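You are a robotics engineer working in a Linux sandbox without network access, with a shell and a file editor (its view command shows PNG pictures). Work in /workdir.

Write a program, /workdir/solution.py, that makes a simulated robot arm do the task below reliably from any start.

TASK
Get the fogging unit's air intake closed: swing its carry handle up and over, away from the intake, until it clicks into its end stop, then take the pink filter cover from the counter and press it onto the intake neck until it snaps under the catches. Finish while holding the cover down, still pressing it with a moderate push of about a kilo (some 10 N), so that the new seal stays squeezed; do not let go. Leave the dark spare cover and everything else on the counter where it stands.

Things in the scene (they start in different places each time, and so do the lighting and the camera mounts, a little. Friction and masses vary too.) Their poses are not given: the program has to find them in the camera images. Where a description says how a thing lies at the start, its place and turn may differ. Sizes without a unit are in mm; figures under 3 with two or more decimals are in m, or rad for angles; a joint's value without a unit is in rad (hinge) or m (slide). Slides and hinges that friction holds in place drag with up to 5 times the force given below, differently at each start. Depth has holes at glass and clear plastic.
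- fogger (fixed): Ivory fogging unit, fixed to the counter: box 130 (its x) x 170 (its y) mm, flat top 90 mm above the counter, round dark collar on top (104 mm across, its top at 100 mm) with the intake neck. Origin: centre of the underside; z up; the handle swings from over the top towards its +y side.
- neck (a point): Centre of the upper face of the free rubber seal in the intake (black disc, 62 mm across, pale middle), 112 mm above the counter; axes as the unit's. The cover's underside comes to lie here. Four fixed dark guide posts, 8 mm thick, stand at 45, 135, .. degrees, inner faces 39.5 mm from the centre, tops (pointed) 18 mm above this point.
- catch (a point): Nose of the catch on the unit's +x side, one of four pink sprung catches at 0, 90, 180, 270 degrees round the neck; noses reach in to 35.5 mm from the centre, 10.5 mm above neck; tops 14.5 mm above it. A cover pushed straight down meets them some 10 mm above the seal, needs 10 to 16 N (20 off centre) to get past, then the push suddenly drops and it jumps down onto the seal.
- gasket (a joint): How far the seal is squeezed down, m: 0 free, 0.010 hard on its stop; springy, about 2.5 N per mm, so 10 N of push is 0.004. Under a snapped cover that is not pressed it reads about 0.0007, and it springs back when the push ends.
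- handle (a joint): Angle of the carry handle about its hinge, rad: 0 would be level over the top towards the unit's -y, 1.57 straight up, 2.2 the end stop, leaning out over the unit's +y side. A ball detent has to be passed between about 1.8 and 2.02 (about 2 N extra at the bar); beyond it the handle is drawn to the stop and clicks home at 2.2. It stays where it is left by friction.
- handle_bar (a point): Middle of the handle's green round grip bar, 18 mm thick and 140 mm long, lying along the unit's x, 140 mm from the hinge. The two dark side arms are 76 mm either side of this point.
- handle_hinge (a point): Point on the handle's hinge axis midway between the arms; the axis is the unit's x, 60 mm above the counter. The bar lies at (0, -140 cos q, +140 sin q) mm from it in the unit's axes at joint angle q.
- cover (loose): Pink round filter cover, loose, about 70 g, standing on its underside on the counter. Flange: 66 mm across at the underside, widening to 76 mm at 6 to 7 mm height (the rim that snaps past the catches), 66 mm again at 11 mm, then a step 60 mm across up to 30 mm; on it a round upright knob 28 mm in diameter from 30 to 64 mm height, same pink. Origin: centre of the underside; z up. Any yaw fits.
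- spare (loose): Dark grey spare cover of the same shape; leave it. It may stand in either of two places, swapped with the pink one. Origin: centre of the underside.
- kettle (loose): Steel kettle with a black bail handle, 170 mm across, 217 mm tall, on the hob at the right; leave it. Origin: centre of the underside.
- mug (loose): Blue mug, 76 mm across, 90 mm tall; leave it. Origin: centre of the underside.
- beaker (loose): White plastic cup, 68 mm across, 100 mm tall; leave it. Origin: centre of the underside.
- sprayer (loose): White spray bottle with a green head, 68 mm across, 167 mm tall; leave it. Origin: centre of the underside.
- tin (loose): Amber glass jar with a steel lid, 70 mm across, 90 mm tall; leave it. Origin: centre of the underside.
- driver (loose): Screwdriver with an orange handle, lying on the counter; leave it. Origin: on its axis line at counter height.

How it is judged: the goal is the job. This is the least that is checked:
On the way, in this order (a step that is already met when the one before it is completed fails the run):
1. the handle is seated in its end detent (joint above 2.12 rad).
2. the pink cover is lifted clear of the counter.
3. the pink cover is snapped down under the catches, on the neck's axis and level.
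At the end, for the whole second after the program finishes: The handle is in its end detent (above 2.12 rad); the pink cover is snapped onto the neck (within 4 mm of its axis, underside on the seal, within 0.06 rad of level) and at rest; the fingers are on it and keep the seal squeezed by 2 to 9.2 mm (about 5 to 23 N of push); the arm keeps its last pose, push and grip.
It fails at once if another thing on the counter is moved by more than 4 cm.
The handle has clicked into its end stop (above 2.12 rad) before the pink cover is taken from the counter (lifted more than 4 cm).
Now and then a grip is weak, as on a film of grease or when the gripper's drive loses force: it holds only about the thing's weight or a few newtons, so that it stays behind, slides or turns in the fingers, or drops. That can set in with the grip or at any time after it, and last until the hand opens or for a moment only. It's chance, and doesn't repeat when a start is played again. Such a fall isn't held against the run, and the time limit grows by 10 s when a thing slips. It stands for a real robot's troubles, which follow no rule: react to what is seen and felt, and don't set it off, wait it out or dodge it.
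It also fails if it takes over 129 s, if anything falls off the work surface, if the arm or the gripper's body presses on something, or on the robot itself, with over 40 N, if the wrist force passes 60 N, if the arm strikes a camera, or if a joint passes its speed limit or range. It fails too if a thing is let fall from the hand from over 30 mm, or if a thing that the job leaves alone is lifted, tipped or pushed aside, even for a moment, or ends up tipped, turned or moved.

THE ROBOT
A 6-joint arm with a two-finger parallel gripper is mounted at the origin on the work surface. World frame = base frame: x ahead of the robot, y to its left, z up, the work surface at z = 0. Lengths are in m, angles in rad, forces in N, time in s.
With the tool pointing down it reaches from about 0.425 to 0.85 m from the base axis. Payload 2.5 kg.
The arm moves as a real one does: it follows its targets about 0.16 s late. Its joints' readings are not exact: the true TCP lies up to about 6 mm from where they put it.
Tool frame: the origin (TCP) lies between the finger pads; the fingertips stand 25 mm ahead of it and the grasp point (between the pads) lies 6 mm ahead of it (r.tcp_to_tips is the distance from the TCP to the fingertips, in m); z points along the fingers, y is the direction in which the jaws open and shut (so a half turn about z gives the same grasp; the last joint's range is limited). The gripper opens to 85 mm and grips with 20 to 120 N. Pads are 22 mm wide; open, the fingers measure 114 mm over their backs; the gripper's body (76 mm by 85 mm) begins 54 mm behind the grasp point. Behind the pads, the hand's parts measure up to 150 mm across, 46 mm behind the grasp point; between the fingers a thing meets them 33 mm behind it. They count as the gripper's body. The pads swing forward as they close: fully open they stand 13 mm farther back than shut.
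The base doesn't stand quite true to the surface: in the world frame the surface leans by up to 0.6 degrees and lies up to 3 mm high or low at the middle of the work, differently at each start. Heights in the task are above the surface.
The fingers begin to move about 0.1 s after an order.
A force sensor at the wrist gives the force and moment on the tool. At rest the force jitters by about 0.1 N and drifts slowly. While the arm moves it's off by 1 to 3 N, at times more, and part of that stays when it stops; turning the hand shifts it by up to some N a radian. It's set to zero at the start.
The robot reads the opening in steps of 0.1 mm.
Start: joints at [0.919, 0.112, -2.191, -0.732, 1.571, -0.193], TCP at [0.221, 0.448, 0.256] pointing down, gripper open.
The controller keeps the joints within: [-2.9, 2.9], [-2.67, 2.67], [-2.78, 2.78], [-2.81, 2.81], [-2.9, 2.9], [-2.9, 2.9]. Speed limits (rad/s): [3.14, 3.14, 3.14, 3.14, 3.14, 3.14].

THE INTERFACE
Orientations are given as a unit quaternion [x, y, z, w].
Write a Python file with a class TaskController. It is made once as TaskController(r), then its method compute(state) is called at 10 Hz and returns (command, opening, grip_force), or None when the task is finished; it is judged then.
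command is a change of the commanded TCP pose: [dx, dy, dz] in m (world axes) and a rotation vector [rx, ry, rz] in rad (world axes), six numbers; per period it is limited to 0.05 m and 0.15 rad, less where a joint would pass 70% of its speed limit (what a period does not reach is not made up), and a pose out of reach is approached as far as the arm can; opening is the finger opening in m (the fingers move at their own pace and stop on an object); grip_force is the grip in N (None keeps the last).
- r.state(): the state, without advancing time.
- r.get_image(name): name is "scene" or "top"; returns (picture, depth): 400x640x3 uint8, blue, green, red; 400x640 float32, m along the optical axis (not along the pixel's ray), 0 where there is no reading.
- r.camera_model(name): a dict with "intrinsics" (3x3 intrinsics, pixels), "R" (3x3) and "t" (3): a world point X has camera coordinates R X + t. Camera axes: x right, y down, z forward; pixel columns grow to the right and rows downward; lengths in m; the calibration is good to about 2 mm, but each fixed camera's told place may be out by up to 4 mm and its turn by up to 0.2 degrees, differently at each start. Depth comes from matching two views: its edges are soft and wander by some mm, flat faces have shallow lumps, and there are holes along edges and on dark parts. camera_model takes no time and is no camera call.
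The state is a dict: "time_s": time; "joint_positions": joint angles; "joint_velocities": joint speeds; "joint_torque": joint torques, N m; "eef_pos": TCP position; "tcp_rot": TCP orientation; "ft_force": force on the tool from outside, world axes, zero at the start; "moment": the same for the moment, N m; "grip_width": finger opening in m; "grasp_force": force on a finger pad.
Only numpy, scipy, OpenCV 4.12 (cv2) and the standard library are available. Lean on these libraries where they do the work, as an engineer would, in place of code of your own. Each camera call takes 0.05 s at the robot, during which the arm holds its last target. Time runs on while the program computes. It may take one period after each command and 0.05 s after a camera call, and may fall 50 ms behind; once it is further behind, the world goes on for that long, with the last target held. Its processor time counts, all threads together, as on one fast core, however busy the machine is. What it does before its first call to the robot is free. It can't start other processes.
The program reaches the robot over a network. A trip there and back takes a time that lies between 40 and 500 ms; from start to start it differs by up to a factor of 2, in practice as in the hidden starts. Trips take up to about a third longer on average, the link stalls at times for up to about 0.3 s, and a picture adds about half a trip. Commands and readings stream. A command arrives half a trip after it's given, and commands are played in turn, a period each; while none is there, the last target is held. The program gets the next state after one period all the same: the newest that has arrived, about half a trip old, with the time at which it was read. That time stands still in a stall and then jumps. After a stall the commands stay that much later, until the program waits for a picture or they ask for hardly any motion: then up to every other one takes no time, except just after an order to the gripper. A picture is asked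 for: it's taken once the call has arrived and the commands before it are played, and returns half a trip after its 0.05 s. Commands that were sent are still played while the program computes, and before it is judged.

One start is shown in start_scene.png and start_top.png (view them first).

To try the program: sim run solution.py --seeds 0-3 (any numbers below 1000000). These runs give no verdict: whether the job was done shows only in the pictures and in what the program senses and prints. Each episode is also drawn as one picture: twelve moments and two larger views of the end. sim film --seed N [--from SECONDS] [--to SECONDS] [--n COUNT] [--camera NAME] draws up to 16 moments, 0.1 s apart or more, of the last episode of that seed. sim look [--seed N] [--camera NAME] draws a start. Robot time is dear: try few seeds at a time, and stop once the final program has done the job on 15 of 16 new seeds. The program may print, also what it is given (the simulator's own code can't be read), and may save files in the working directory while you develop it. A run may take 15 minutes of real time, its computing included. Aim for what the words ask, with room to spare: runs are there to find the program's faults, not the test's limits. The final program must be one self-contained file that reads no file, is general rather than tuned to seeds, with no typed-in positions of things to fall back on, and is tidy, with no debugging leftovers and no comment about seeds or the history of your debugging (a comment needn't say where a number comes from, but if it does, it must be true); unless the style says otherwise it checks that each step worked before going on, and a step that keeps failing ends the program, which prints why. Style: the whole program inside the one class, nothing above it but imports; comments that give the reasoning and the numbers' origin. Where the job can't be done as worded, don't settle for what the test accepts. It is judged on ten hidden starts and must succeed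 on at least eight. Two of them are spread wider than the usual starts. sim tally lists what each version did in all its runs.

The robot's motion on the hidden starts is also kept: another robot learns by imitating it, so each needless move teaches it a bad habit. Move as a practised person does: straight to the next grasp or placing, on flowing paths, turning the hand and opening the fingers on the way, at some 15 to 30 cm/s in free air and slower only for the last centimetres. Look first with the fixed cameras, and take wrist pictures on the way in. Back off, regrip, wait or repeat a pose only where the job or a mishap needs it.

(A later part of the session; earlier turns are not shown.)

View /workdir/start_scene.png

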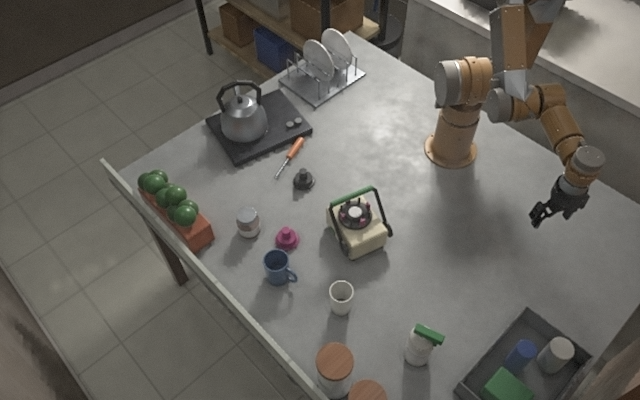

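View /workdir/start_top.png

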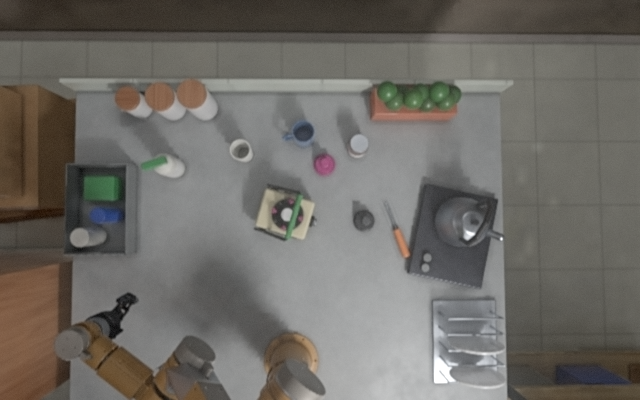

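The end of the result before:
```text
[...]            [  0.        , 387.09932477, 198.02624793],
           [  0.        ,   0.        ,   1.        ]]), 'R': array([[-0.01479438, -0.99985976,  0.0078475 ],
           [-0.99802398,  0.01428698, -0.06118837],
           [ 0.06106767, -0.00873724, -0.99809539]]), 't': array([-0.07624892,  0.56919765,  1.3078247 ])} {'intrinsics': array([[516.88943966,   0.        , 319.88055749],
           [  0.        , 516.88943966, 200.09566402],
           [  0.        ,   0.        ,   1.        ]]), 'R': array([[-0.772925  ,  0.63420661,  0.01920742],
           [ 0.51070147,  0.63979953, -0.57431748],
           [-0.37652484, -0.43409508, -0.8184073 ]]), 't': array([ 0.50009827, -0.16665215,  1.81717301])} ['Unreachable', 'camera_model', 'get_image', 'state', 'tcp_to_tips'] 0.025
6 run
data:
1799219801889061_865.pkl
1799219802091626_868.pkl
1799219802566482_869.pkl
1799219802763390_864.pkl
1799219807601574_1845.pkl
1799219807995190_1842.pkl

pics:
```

```bash
cd /workdir; cat > ld.py <<'E'
import pickle,glob,numpy as np,cv2
D=[pickle.load(open(f,'rb')) for f in sorted(glob.glob('data/*.pkl'))]
def proj(m,X):
    c=np.atleast_2d(X)@m['R'].T+m['t'];u=c@m['intrinsics'].T;return u[:,:2]/u[:,2:]
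def cloud(m,d):
    v,u=np.mgrid[:400,:640];K=m['intrinsics']
    c=np.stack([(u-K[0,2])/K[0,0]*d,(v-K[1,2])/K[1,1]*d,d],-1)
    return (c-m['t'])@m['R']
E
cat > v.py <<'E'
from ld import *
rows=[]
for d in D:
    rows.append(np.hstack([d['scene'][0][0],d['top'][0][0]]))
    print([-d[n]['R'].T@d[n]['t'] for n in ('top_m','scene_m')])
cv2.imwrite('a.png',np.vstack(rows[:3]));cv2.imwrite('b.png',np.vstack(rows[3:]))
E
python3 v.py; ls -R pics; ls
```

View /workdir/a.png

View /workdir/b.png

```text
[array([ 0.492251  , -0.09022274,  1.33083213]), array([1.15036377, 0.59657088, 1.39530609])]
[array([ 0.48322804, -0.06529221,  1.35551056]), array([1.16704019, 0.60069463, 1.38098507])]
[array([ 0.48649011, -0.07590564,  1.35218504]), array([1.15493301, 0.58900465, 1.3833358 ])]
[array([ 0.48729792, -0.0725751 ,  1.35208034]), array([1.163642  , 0.58081204, 1.34868235])]
[array([ 0.48707903, -0.07294357,  1.34076044]), array([1.15585873, 0.57828421, 1.38187081])]
[array([ 0.48620282, -0.08296184,  1.35695376]), array([1.17360265, 0.6210035 , 1.37444199])]
pics:
a.png
b.png
data
grab.py
ld.py
pics
start_scene.png
start_top.png
v.py
```

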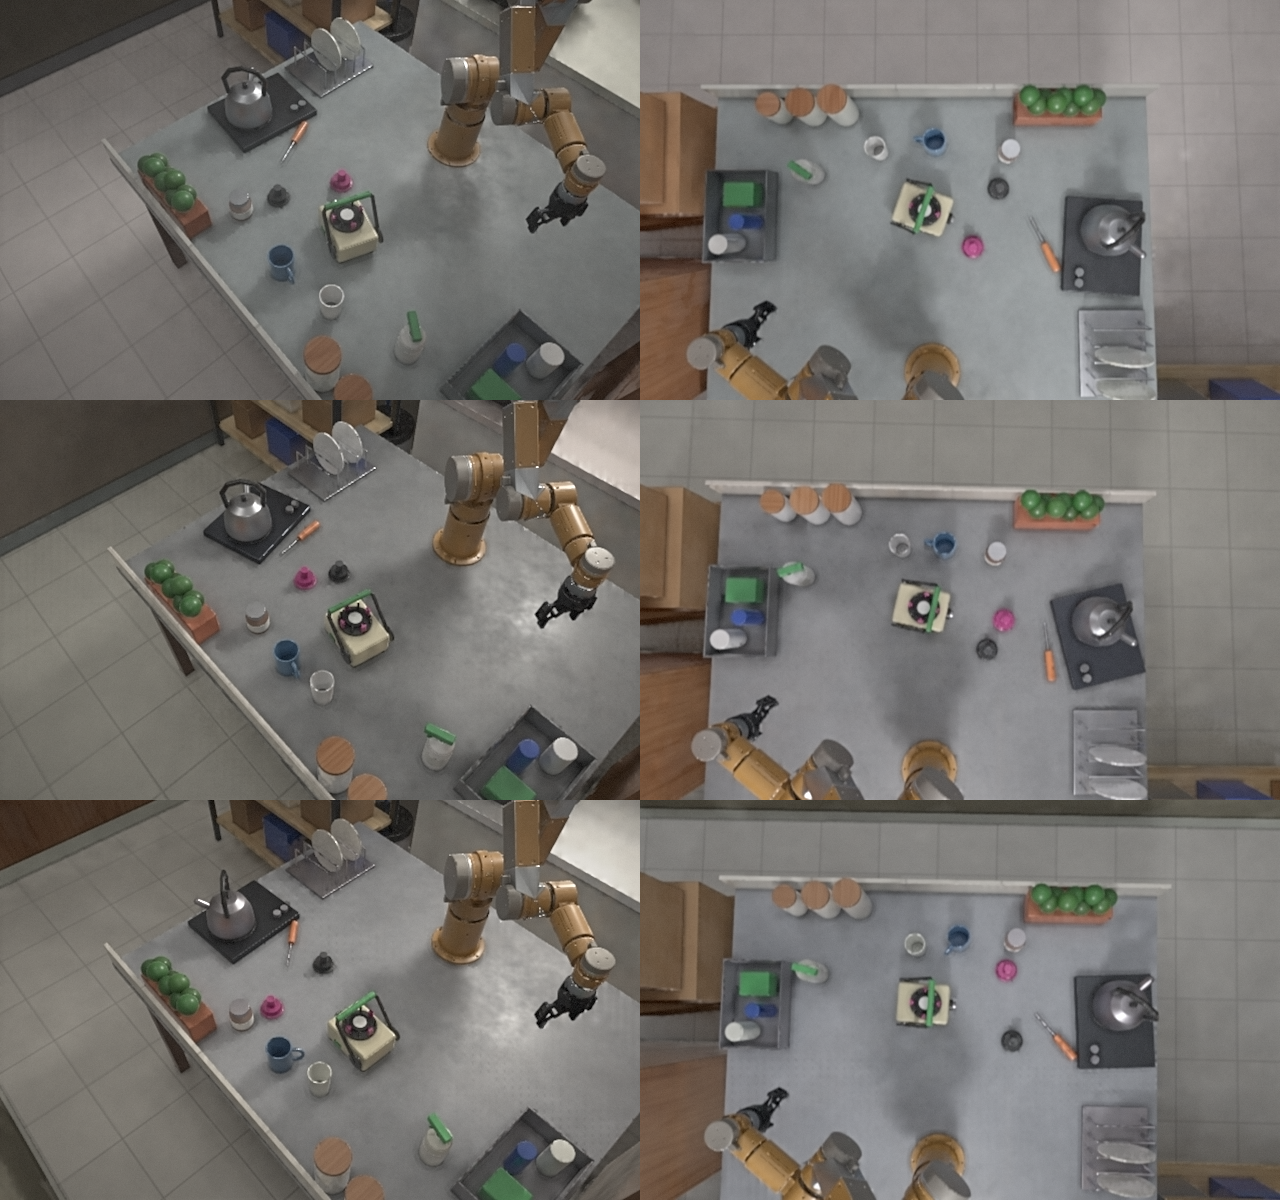

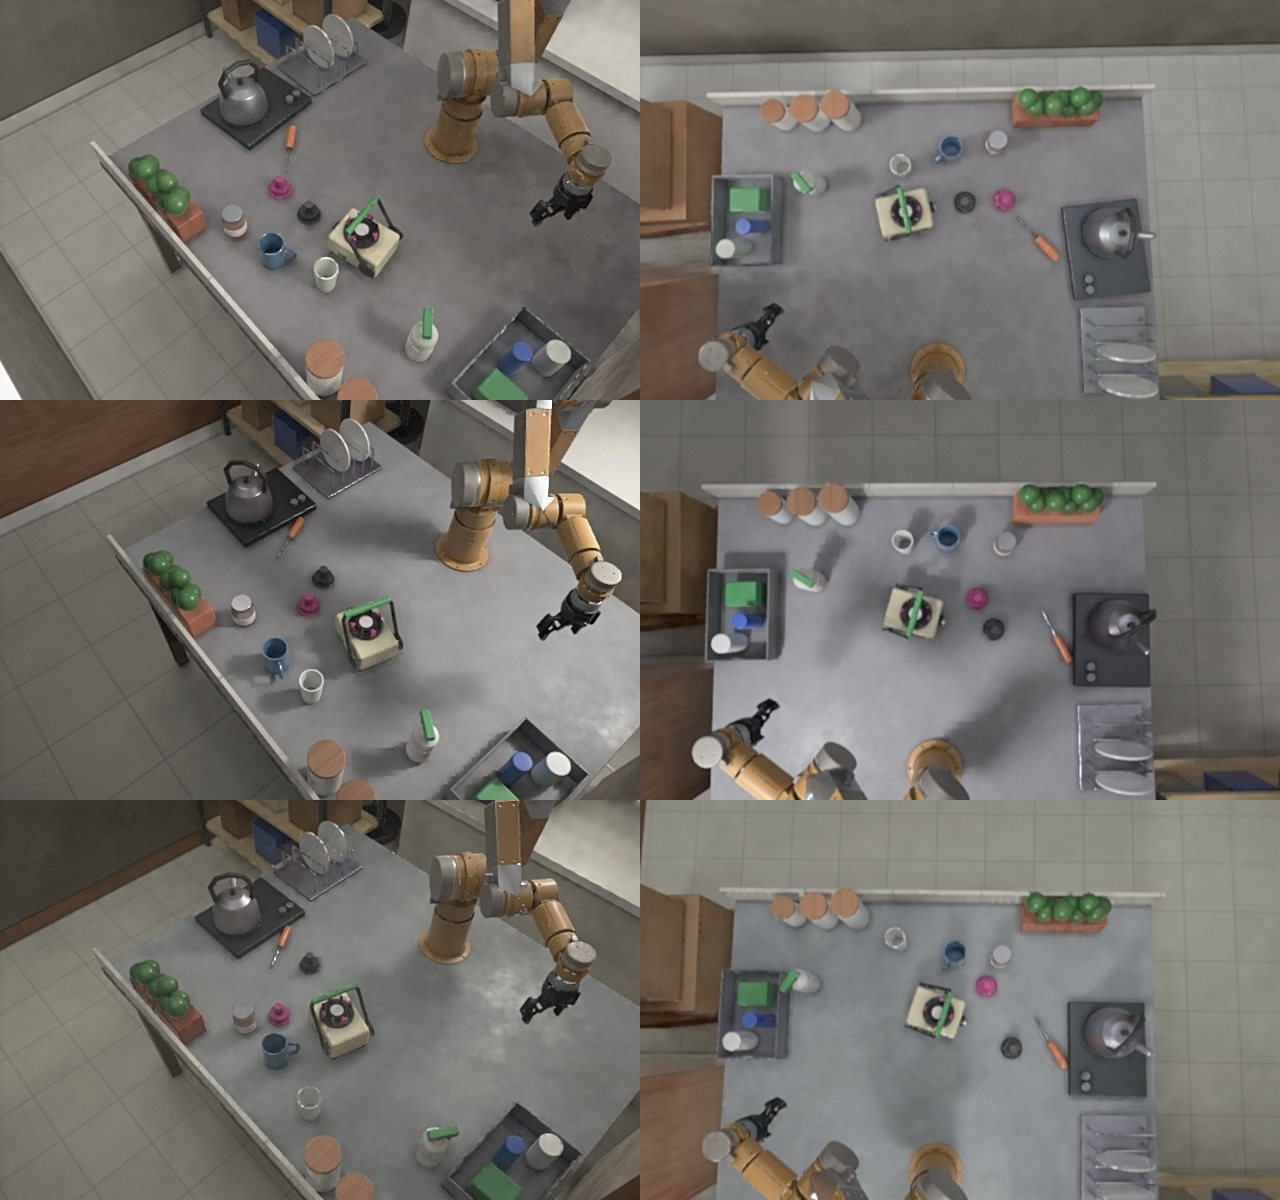

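```bash
cd /workdir; cat > v.py <<'E'
from ld import *
for n,w in (('top',60),('scene',70)):
  rows=[]
  for d in D:
    m=d[n+'_m'];im,dp=d[n][0]
    P=cloud(m,dp)
    k=(dp>0)&(P[...,2]>.15)&(P[...,0]>.35)&(P[...,0]<.7)&(abs(P[...,1])<.2)
    c=np.median(P[k],0);c[2]=.1;u,v=proj(m,c)[0].astype(int)
    s=np.s_[v-45:v+45,u-45:u+45]
    z=cv2.applyColorMap(np.clip((P[...,2]+.01)/.23*255,0,255).astype('u1'),cv2.COLORMAP_TURBO);z[dp==0]=0
    rows.append(np.vstack([cv2.resize(im[s],(450,450),interpolation=cv2.INTER_CUBIC),cv2.resize(z[s],(450,450),interpolation=0)]))
  cv2.imwrite(n+'.png',np.hstack(rows[:4]))
for d in D:
  for n in('top','scene'):
    print(n,np.std(d[n][0][0].astype(float)-d[n][1][0]),np.median(abs(d[n][0][1]-d[n][1][1])))
E
python3 v.py
```

View /workdir/top.png

View /workdir/scene.png

```text
top 2.0080259208863693 0.0039226413
scene 2.420711852955447 0.0056411624
top 2.048921958653473 0.0040727854
scene 2.3959940788179606 0.005666852
top 2.1128416031142025 0.003981352
scene 2.3337786023947644 0.0057597756
top 2.100629898127221 0.0040147305
scene 2.197044454312844 0.0055264235
top 2.2298339572518517 0.004047632
scene 2.3442497585107067 0.0055790544
top 1.9962858215234993 0.004057586
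scene 2.3421147438384815 0.0056786537
```

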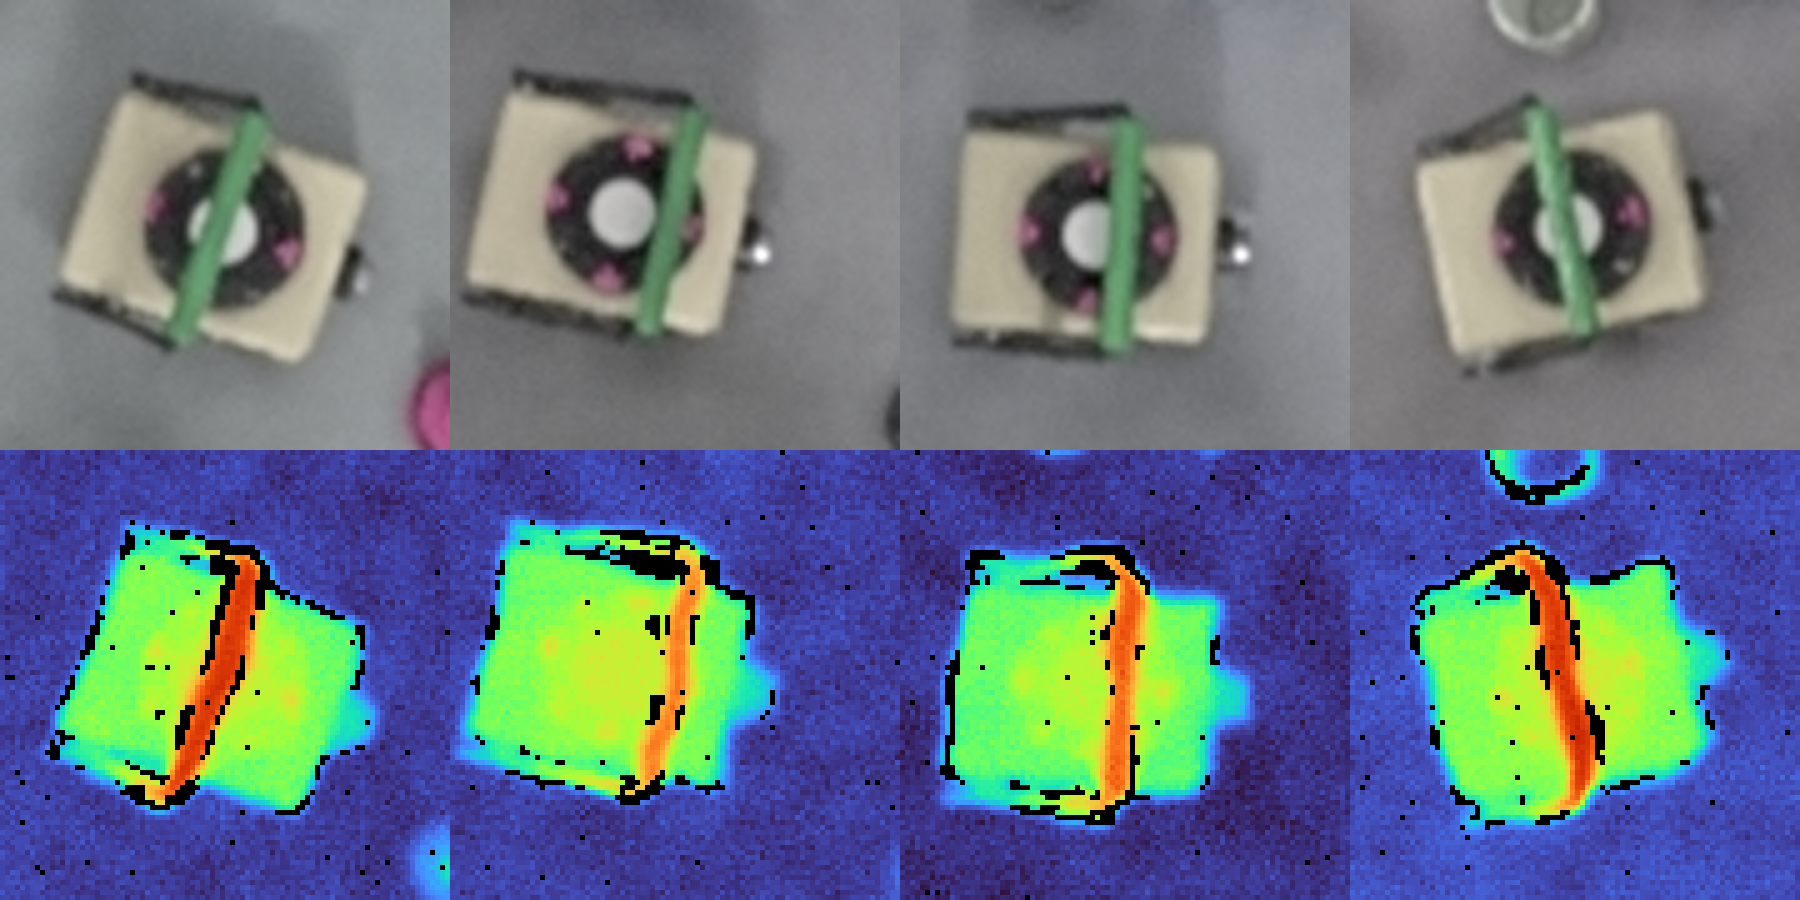

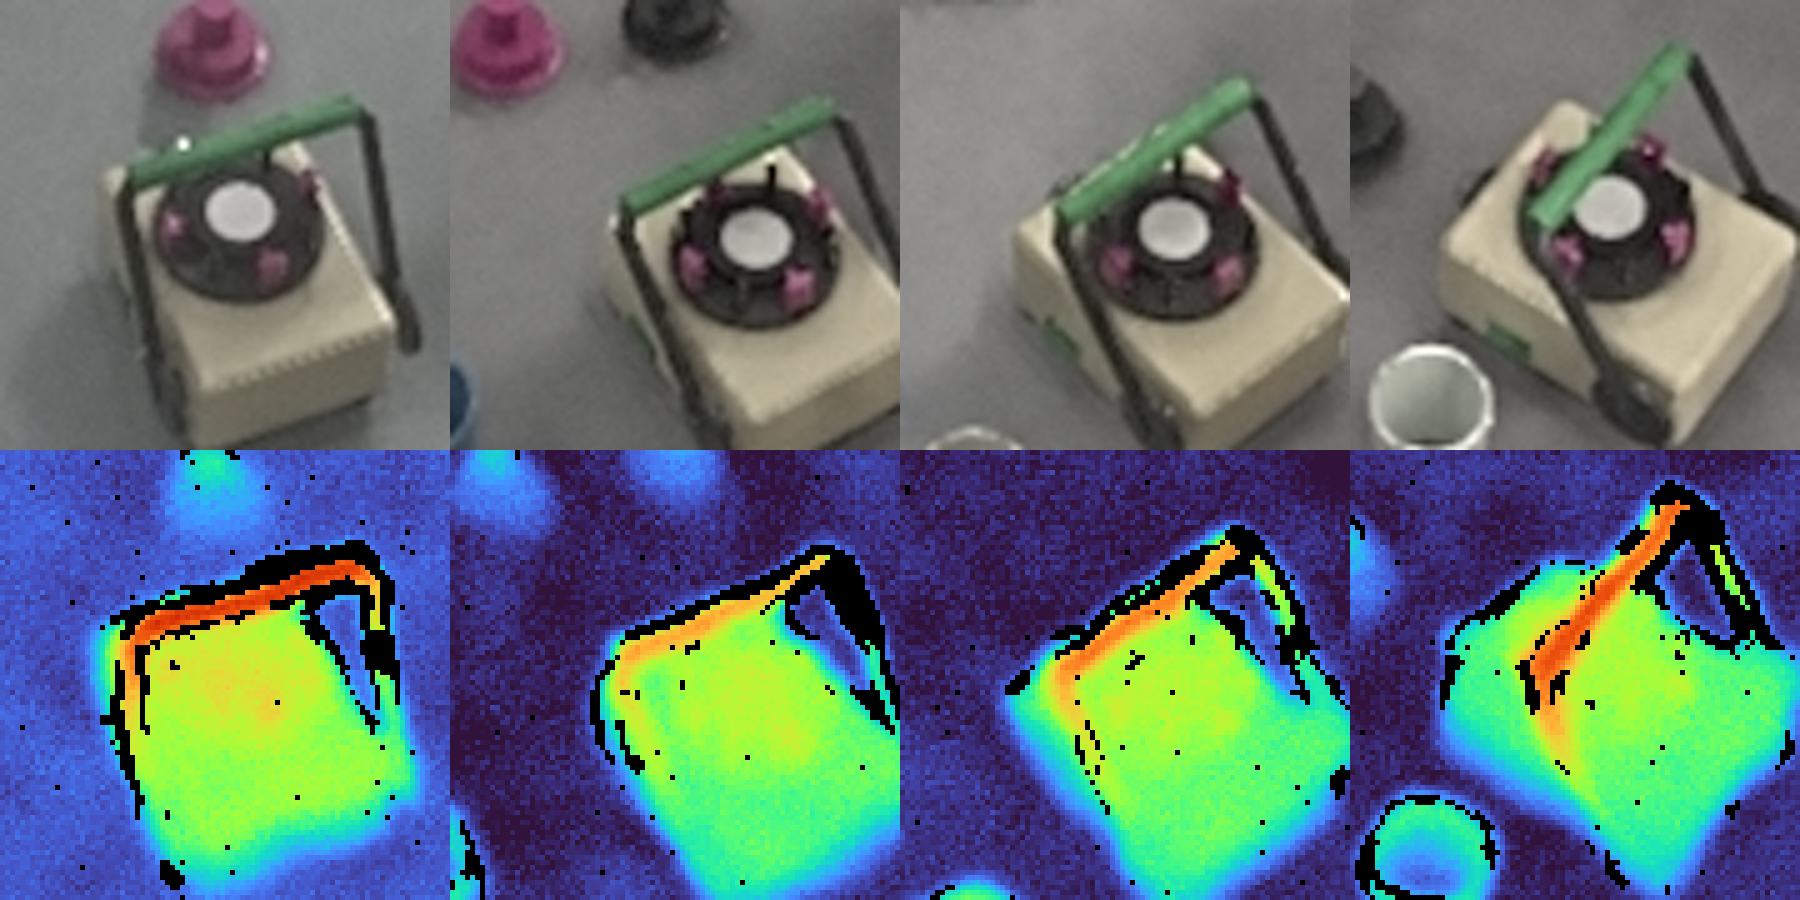

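```bash
cd /workdir; cat >> ld.py <<'E'
def ortho(m,im,c,z,h=150,s=.001):
    g=(np.arange(2*h+1)-h)*s
    X=np.stack(np.broadcast_arrays(c[0]+g[None,:],c[1]+g[:,None],z),-1)
    uv=proj(m,X.reshape(-1,3)).reshape(2*h+1,2*h+1,2).astype('f4')
    return cv2.remap(im,uv[...,0],uv[...,1],cv2.INTER_CUBIC)
E
cat > v.py <<'E'
from ld import *
rows=[]
for d in D:
  col=[]
  for n in ('top','scene'):
    m=d[n+'_m'];im,dp=d[n][0]
    P=cloud(m,dp)
    k=(dp>0)&(abs(P[...,2])<.03)&(P[...,0]>.2)&(P[...,0]<.8)&(abs(P[...,1])<.4)
    Q=P[k];A=np.c_[Q[:,0]-.5,Q[:,1],np.ones(len(Q))];w=np.linalg.lstsq(A,Q[:,2],rcond=None)[0]
    print(n,w.round(4),np.std(A@w-Q[:,2]).round(4))
    if n=='top':
      k=(dp>0)&(P[...,2]>.15)&(P[...,0]>.35)&(P[...,0]<.7)&(abs(P[...,1])<.2)
      c=np.median(P[k],0)
    hsv=cv2.cvtColor(im,cv2.COLOR_BGR2HSV)
    near=(np.linalg.norm(P[...,:2]-c[:2],axis=-1)<.08)&(dp>0)
    pc=lambda k:np.percentile(hsv[k],[5,50,95],axis=0).T.astype(int).tolist()
    print('  ivory',pc(near&(abs(P[...,2]-w[2]-.09)<.006)&(hsv[...,2]>90)),'green',pc(near&(P[...,2]>.15)),'pink',pc((hsv[...,0]>150)&(hsv[...,0]<175)&(hsv[...,1]>100)&(hsv[...,2]>50)),'ctr',pc((abs(P[...,2]-w[2])<.005)&(np.linalg.norm(P[...,:2]-c[:2],axis=-1)<.2)))
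    col.append(ortho(m,im,c,.112))
  rows.append(np.vstack(col))
cv2.imwrite('a.png',np.hstack(rows))
E
python3 v.py
```

View /workdir/a.png

```text
top [0.0019 0.0054 0.004 ] 0.0045
  ivory [[20, 23, 25], [32, 39, 43], [135, 178, 202]] green [[60, 65, 66], [47, 80, 88], [93, 143, 159]] pink [[163, 164, 164], [107, 124, 138], [107, 161, 188]] ctr [[90, 96, 102], [7, 9, 14], [115, 140, 153]]
scene [-0.0022  0.0058  0.0118] 0.0049
  ivory [[22, 24, 25], [27, 39, 44], [100, 139, 161]] green [[25, 62, 64], [34, 66, 76], [48, 88, 121]] pink [[166, 166, 167], [101, 108, 125], [84, 94, 127]] ctr [[50, 75, 90], [4, 6, 10], [92, 119, 133]]
top [0.0043 0.0056 0.005 ] 0.0043
  ivory [[10, 22, 35], [31, 38, 43], [120, 188, 202]] green [[53, 63, 66], [53, 78, 84], [109, 133, 143]] pink [[163, 164, 164], [104, 129, 139], [123, 159, 181]] ctr [[105, 120, 135], [2, 5, 9], [104, 119, 144]]
scene [ 0.0025  0.0051 -0.0018] 0.0063
  ivory [[18, 22, 25], [27, 39, 45], [98, 126, 172]] green [[55, 59, 61], [62, 67, 79], [79, 107, 125]] pink [[165, 166, 167], [104, 130, 162], [87, 116, 146]] ctr [[15, 25, 48], [3, 7, 13], [83, 105, 128]]
top [ 0.0099 -0.0012  0.0008] 0.0047
  ivory [[15, 24, 27], [30, 36, 40], [116, 175, 195]] green [[60, 65, 66], [62, 85, 90], [124, 145, 160]] pink [[163, 164, 164], [104, 115, 131], [117, 159, 183]] ctr [[105, 110, 113], [9, 12, 15], [116, 131, 156]]
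scene [ 0.0144 -0.0002 -0.0023] 0.006
  ivory [[18, 23, 24], [34, 45, 53], [105, 153, 205]] green [[50, 60, 62], [72, 78, 87], [69, 132, 153]] pink [[166, 166, 168], [104, 127, 163], [85, 120, 157]] ctr [[15, 20, 30], [2, 6, 10], [95, 123, 146]]
top [-0.0084  0.0015  0.0085] 0.0042
  ivory [[17, 23, 25], [34, 39, 42], [118, 180, 195]] green [[55, 63, 65], [35, 64, 83], [97, 146, 180]] pink [[164, 164, 165], [104, 123, 137], [119, 147, 172]] ctr [[75, 150, 165], [4, 4, 7], [110, 126, 134]]
scene [-0.0052 -0.0019 -0.0021] 0.0065
  ivory [[19, 22, 23], [39, 48, 50], [124, 187, 204]] green [[55, 62, 63], [38, 76, 83], [95, 146, 167]] pink [[165, 166, 167], [104, 129, 156], [93, 127, 159]] ctr [[0, 8, 15], [8, 10, 16], [91, 119, 129]]
top [ 0.0004  0.0089 -0.0021] 0.005
  ivory [[19, 23, 25], [30, 37, 41], [119, 162, 185]] green [[63, 66, 68], [47, 85, 92], [101, 151, 165]] pink [[163, 164, 164], [108, 131, 149], [88, 116, 150]] ctr [[120, 120, 130], [5, 8, 13], [93, 120, 161]]
scene [-0.0012  0.0051  0.0045] 0.0054
  ivory [[21, 23, 24], [38, 48, 51], [106, 170, 193]] green [[44, 63, 64], [61, 78, 87], [68, 151, 169]] pink [[165, 166, 167], [105, 129, 159], [77, 99, 131]] ctr [[0, 15, 30], [2, 5, 9], [84, 108, 153]]
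top [-0.0034 -0.0015  0.0036] 0.0045
  ivory [[13, 23, 27], [34, 39, 42], [121, 177, 193]] green [[57, 65, 66], [51, 78, 87], [101, 138, 151]] pink [[164, 164, 164], [105, 121, 136], [126, 154, 180]] ctr [[90, 100, 108], [7, 10, 14], [116, 131, 153]]
scene [-0.0037 -0.0042  0.0039] 0.0057
  ivory [[19, 22, 23], [32, 44, 50], [96, 153, 171]] green [[38, 52, 62], [37, 67, 83], [62, 97, 145]] pink [[166, 167, 168], [102, 114, 136], [82, 115, 142]] ctr [[30, 45, 75], [4, 6, 10], [91, 115, 134]]
```

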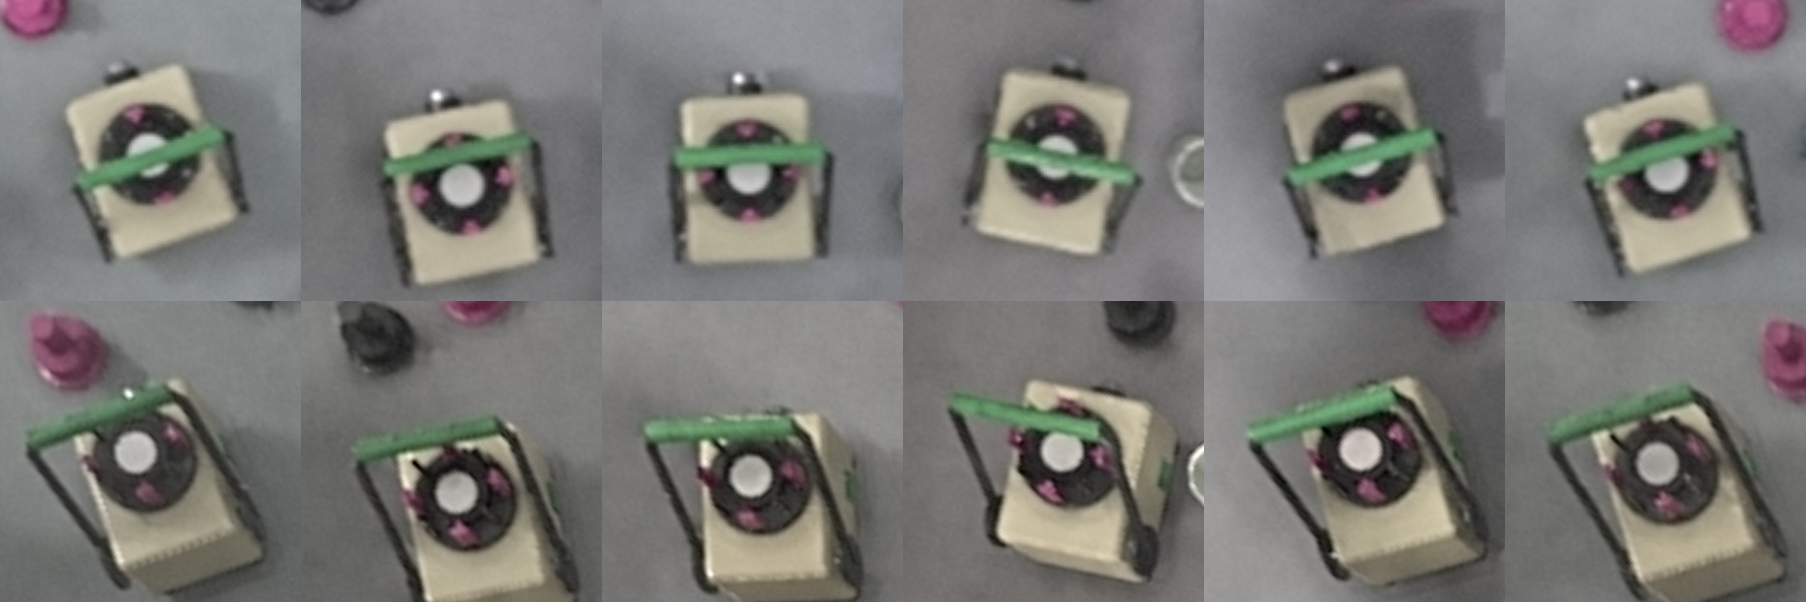

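```bash
cd /workdir; cat > fit0.py <<'E'
from ld import *
from scipy.optimize import least_squares
import time
a=np.linspace(0,2*np.pi,24,endpoint=False)
def ring(r,z,c=(0,0)): return np.c_[c[0]+r*np.cos(a),c[1]+r*np.sin(a),np.full(24,z)]
def fog(x,y,yaw,q,by=.012,hy=.085,rd=.021,dz=0):
    box=lambda z:np.array([[sx*.065,by+sy*.085,z] for sx in(-1,1) for sy in(-1,1)])
    H=np.array([0,hy,.06]);B=H+[0,-.14*np.cos(q),.14*np.sin(q)]
    w=lambda c,x,r:c+np.c_[np.full(24,x),r*np.cos(a),r*np.sin(a)]
    parts=[(np.r_[box(0),box(.09)],1),(box(.09),2),(np.r_[ring(.052,.09),ring(.052,.1)],3),(ring(rd,.112),4)]
    for k in range(4):
        c=.042*np.array([np.cos(k*np.pi/2),np.sin(k*np.pi/2)]);parts.append((np.r_[ring(.006,.112,c),ring(.006,.126,c)],5))
    for s in(-1,1): parts.append((np.vstack([w(c,s*x,.007) for c in(H,B) for x in(.072,.08)]),3))
    parts.append((np.r_[w(B,-.07,.009),w(B,.07,.009)],6))
    R=np.array([[np.cos(yaw),-np.sin(yaw),0],[np.sin(yaw),np.cos(yaw),0],[0,0,1]])
    return [(p@R.T+[x,y,dz],c) for p,c in parts]
S=4
class V:
    def __init__(s,m,im,parts):
        s.m=m;uv=proj(m,np.vstack([p for p,_ in parts]));s.lo=np.floor(uv.min(0)).astype(int)-4;s.hi=np.ceil(uv.max(0)).astype(int)+5
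        s.im=im[s.lo[1]:s.hi[1],s.lo[0]:s.hi[0]].astype('f4');s.col(parts)
    def lab(s,parts):
        L=np.zeros(((s.hi-s.lo)[::-1]*S),'u1')
        for p,c in parts:
            uv=((proj(s.m,p)-s.lo+.5)*S-.5)*16
            cv2.fillConvexPoly(L,cv2.convexHull(np.round(uv).astype('i4')),c,8,4)
        return L
    def col(s,parts):
        L=s.lab(parts)[S//2::S,S//2::S];s.pal=np.array([np.median(s.im[L==c],0) if (L==c).any() else [0,0,0] for c in range(7)],'f4')
    def ren(s,parts): return cv2.GaussianBlur(cv2.resize(s.pal[s.lab(parts)],s.im.shape[1::-1],interpolation=cv2.INTER_AREA),(0,0),.7)
    def res(s,parts): return (s.ren(parts)-s.im).ravel()
def solve(f,p,h,it=12):
    p=np.array(p,float);h=np.array(h)
    for i in range(it):
        r=f(p);J=np.stack([(f(p+e)-f(p-e))/2 for e in np.diag(h)],1);w=1/np.sqrt(1+(r/25)**2)
        d=np.linalg.lstsq(J*w[:,None],-r*w,rcond=None)[0];p+=d*h*1.3
    return p
if __name__=='__main__':
  rows=[]
  for d in D:
    m=d['top_m'];im,dp=d['top'][0];P=cloud(m,dp);hsv=cv2.cvtColor(im,cv2.COLOR_BGR2HSV)
    k=(dp>0)&(P[...,2]>.14)&(P[...,0]>.35)&(P[...,0]<.7)&(abs(P[...,1])<.2)&(abs(hsv[...,0]-63.)<12)
    Q=P[k];c=Q.mean(0);e=np.linalg.svd(Q[:,:2]-c[:2])[2][0];yaw=np.arctan(e[1]/e[0])
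    p=[c[0],c[1]+.005,yaw,.95,.012,.085,.021,0,0]
    mk=lambda p,i:fog(p[0]+i*p[7],p[1]+i*p[8],*p[2:7])
    for rep in range(3):
        vs=[V(d[n+'_m'],np.mean([x[0] for x in d[n]],0),mk(np.array(p),i)) for i,n in enumerate(('top','scene'))]
        p=solve(lambda p:np.concatenate([v.res(mk(p,i)) for i,v in enumerate(vs)]),p,[.001,.001,.01,.01,.001,.001,.001,.001,.001],8)
    print(p.round(4))
    rows.append(np.vstack([cv2.resize(x.astype('u1'),(300,300)) for i,v in enumerate(vs) for x in (v.im,v.ren(mk(p,i)))]))
  cv2.imwrite('a.png',np.hstack(rows))
E
time python3 fit0.py
```

View /workdir/a.png

```text
[ 0.5392  0.019  -0.3431  0.8937  0.0085  0.0851  0.0207 -0.0132 -0.0036]
[ 0.5433  0.0239 -0.2154  0.4835 -0.0092  0.0921  0.0205 -0.0153 -0.0119]
[ 0.5365  0.0456 -0.0303  0.8479  0.01    0.0712  0.0205  0.0021  0.0033]
[ 0.5325  0.0922  0.2222  0.981   0.0147  0.073   0.0205  0.0066 -0.0065]
[ 0.5166  0.0514 -0.2732  1.0393  0.0136  0.066   0.0205 -0.0014 -0.0051]
[ 5.343e-01 -6.000e-04 -2.937e-01  7.824e-01  1.030e-02  7.870e-02
  2.070e-02 -8.400e-03 -6.700e-03]

real	0m10.471s
user	0m21.276s
sys	0m0.229s
```

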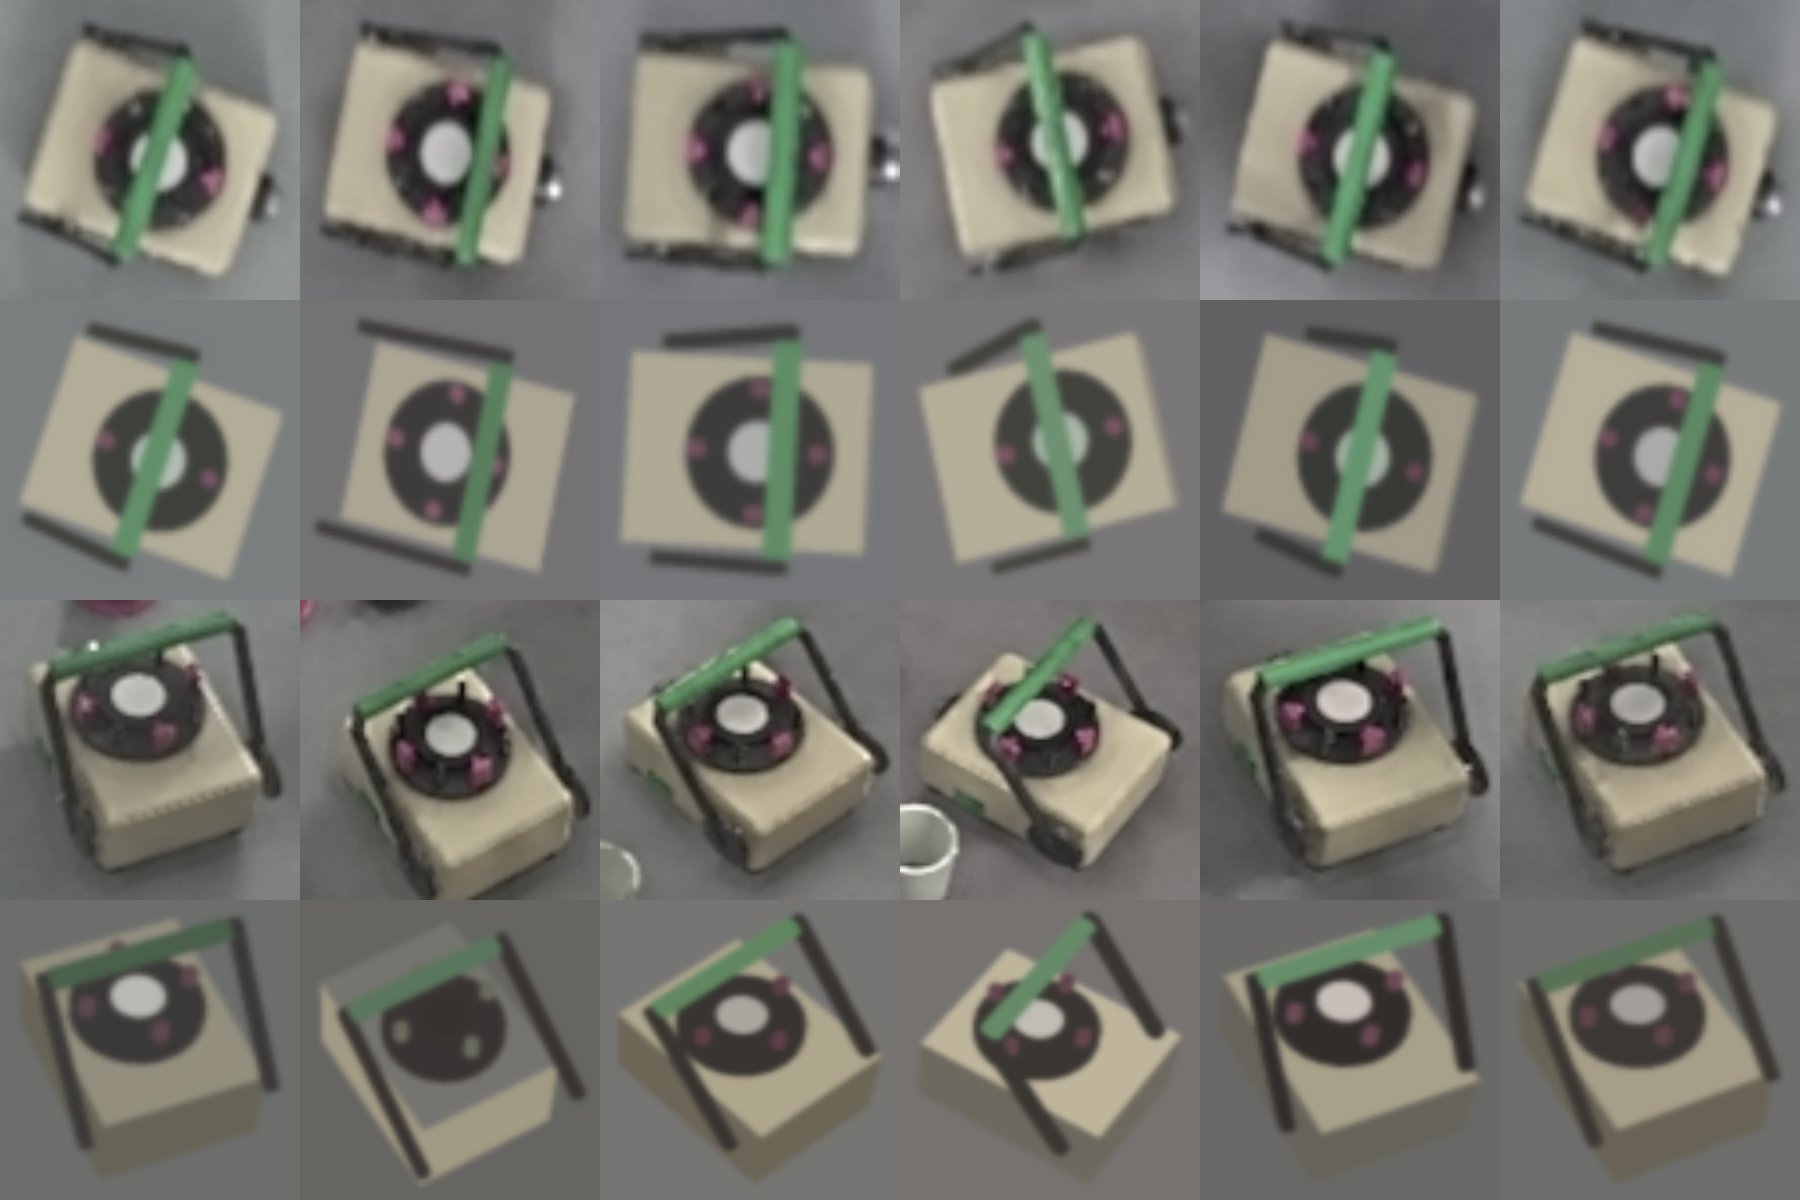

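```bash
cd /workdir; cat > fit1.py <<'E'
from ld import *
from scipy.optimize import least_squares
def green(im):
    f=im.astype('f4');return (f[...,1]-np.maximum(f[...,0],f[...,2]))/(f[...,1]+10)
def disc(m,im,c):
    h=70;o=ortho(m,im,c,.112,2*h,.0005);g=o[...,0].astype('f4');w=cv2.dilate((green(o)>.08).astype('u1'),np.ones((7,7)))==0
    r=np.hypot(*np.mgrid[-64:65,-64:65])*.5;K=np.where(r<20.5,1,np.where(r<31,-1,0)).astype('f4')
    s=cv2.filter2D((g-g.mean())*w,-1,K*np.where(K>0,1/(K>0).sum(),1/(K<0).sum()).astype('f4'));v,u=np.unravel_index(s.argmax(),s.shape)
    pa=g[v-64:v+65,u-64:u+65];ww=w[v-64:v+65,u-64:u+65];hi,lo=np.median(pa[(K>0)&ww]),np.median(pa[(K<0)&ww])
    s=cv2.filter2D(np.clip((g-(hi+lo)/2)/(hi-lo)*3,-1,1)*w,-1,K);v,u=np.unravel_index(s.argmax(),s.shape)
    return c[:2]+(np.array([u,v])-2*h)*.0005,s.max()/abs(K).sum()
def back(m,uv,z):
    C=-m['R'].T@m['t'];d=np.c_[uv,np.ones(len(uv))]@np.linalg.inv(m['intrinsics']).T@m['R'];return C+d*((z-C[2])/d[:,2:])
for d in D:
    m=d['top_m'];im,dp=d['top'][0];P=cloud(m,dp)
    k=(dp>0)&(P[...,2]>.14)&(P[...,0]>.35)&(P[...,0]<.7)&(abs(P[...,1])<.2)&(green(im)>.15)
    c=P[k].mean(0);N=[];px=[]
    for n in('top','scene'):
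        m=d[n+'_m'];im=d[n][0][0];p,s=disc(m,im,c);N.append(p)
        nl,L,st,ce=cv2.connectedComponentsWithStats((green(im)>.13).astype('u1'));u=proj(m,c)[0]
        j=1+np.argmin(np.linalg.norm(ce[1:]-u,axis=1)+1000*(st[1:,4]<50));px.append(np.argwhere(L==j)[:,::-1].astype(float))
        print('  ',n,p.round(4),round(s,2),st[j,4])
    def f(p):
        out=[]
        for n,x,nk in zip(('top','scene'),px,N):
            X=back(d[n+'_m'],x,p[2])[:,:2]-nk;out.append(X@[-np.sin(p[0]),np.cos(p[0])]-p[1])
        return np.concatenate(out)
    p=least_squares(f,[0,0,.17]).x;q=np.arcsin((p[2]-.06)/.14)
    m=d['top_m'];o=ortho(m,d['top'][0][0],N[0],.09).astype('f4');k=((o[...,2]-o[...,0])/(o[...,2]+10)>.08)&(o[...,1]>o[...,0]+8)&(green(o)<.02)
    k=cv2.morphologyEx(k.astype('u1'),cv2.MORPH_OPEN,np.ones((5,5)));Y=(np.argwhere(k)[:,::-1]-150)@[-np.sin(p[0]),np.cos(p[0])]
    print('yaw,y,z',p.round(4),'q',q.round(3),'hinge',(p[1]+.14*np.cos(q)).round(4),'box',np.percentile(Y,[.5,99.5]).round(1),'dis',(N[1]-N[0]).round(4))
E
time python3 fit1.py
```

```text
   top [0.5377 0.0178] 0.33 381
   scene [0.5252 0.0153] 0.9 281
yaw,y,z [-0.34   -0.0017  0.1817] q 1.054 hinge 0.0675 box [-76.5  96. ] dis [-0.0125 -0.0025]
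   top [0.5434 0.0252] 0.72 322
Traceback (most recent call last):
  File "/workdir/fit1.py", line 19, in <module>
    m=d[n+'_m'];im=d[n][0][0];p,s=disc(m,im,c);N.append(p)
                                  ~~~~^^^^^^^^
  File "/workdir/fit1.py", line 9, in disc
    pa=g[v-64:v+65,u-64:u+65];ww=w[v-64:v+65,u-64:u+65];hi,lo=np.median(pa[(K>0)&ww]),np.median(pa[(K<0)&ww])
                                                                           ~~~~~^~~
ValueError: operands could not be broadcast together with shapes (129,129) (124,129) 

real	0m0.714s
user	0m1.410s
sys	0m0.140s
```

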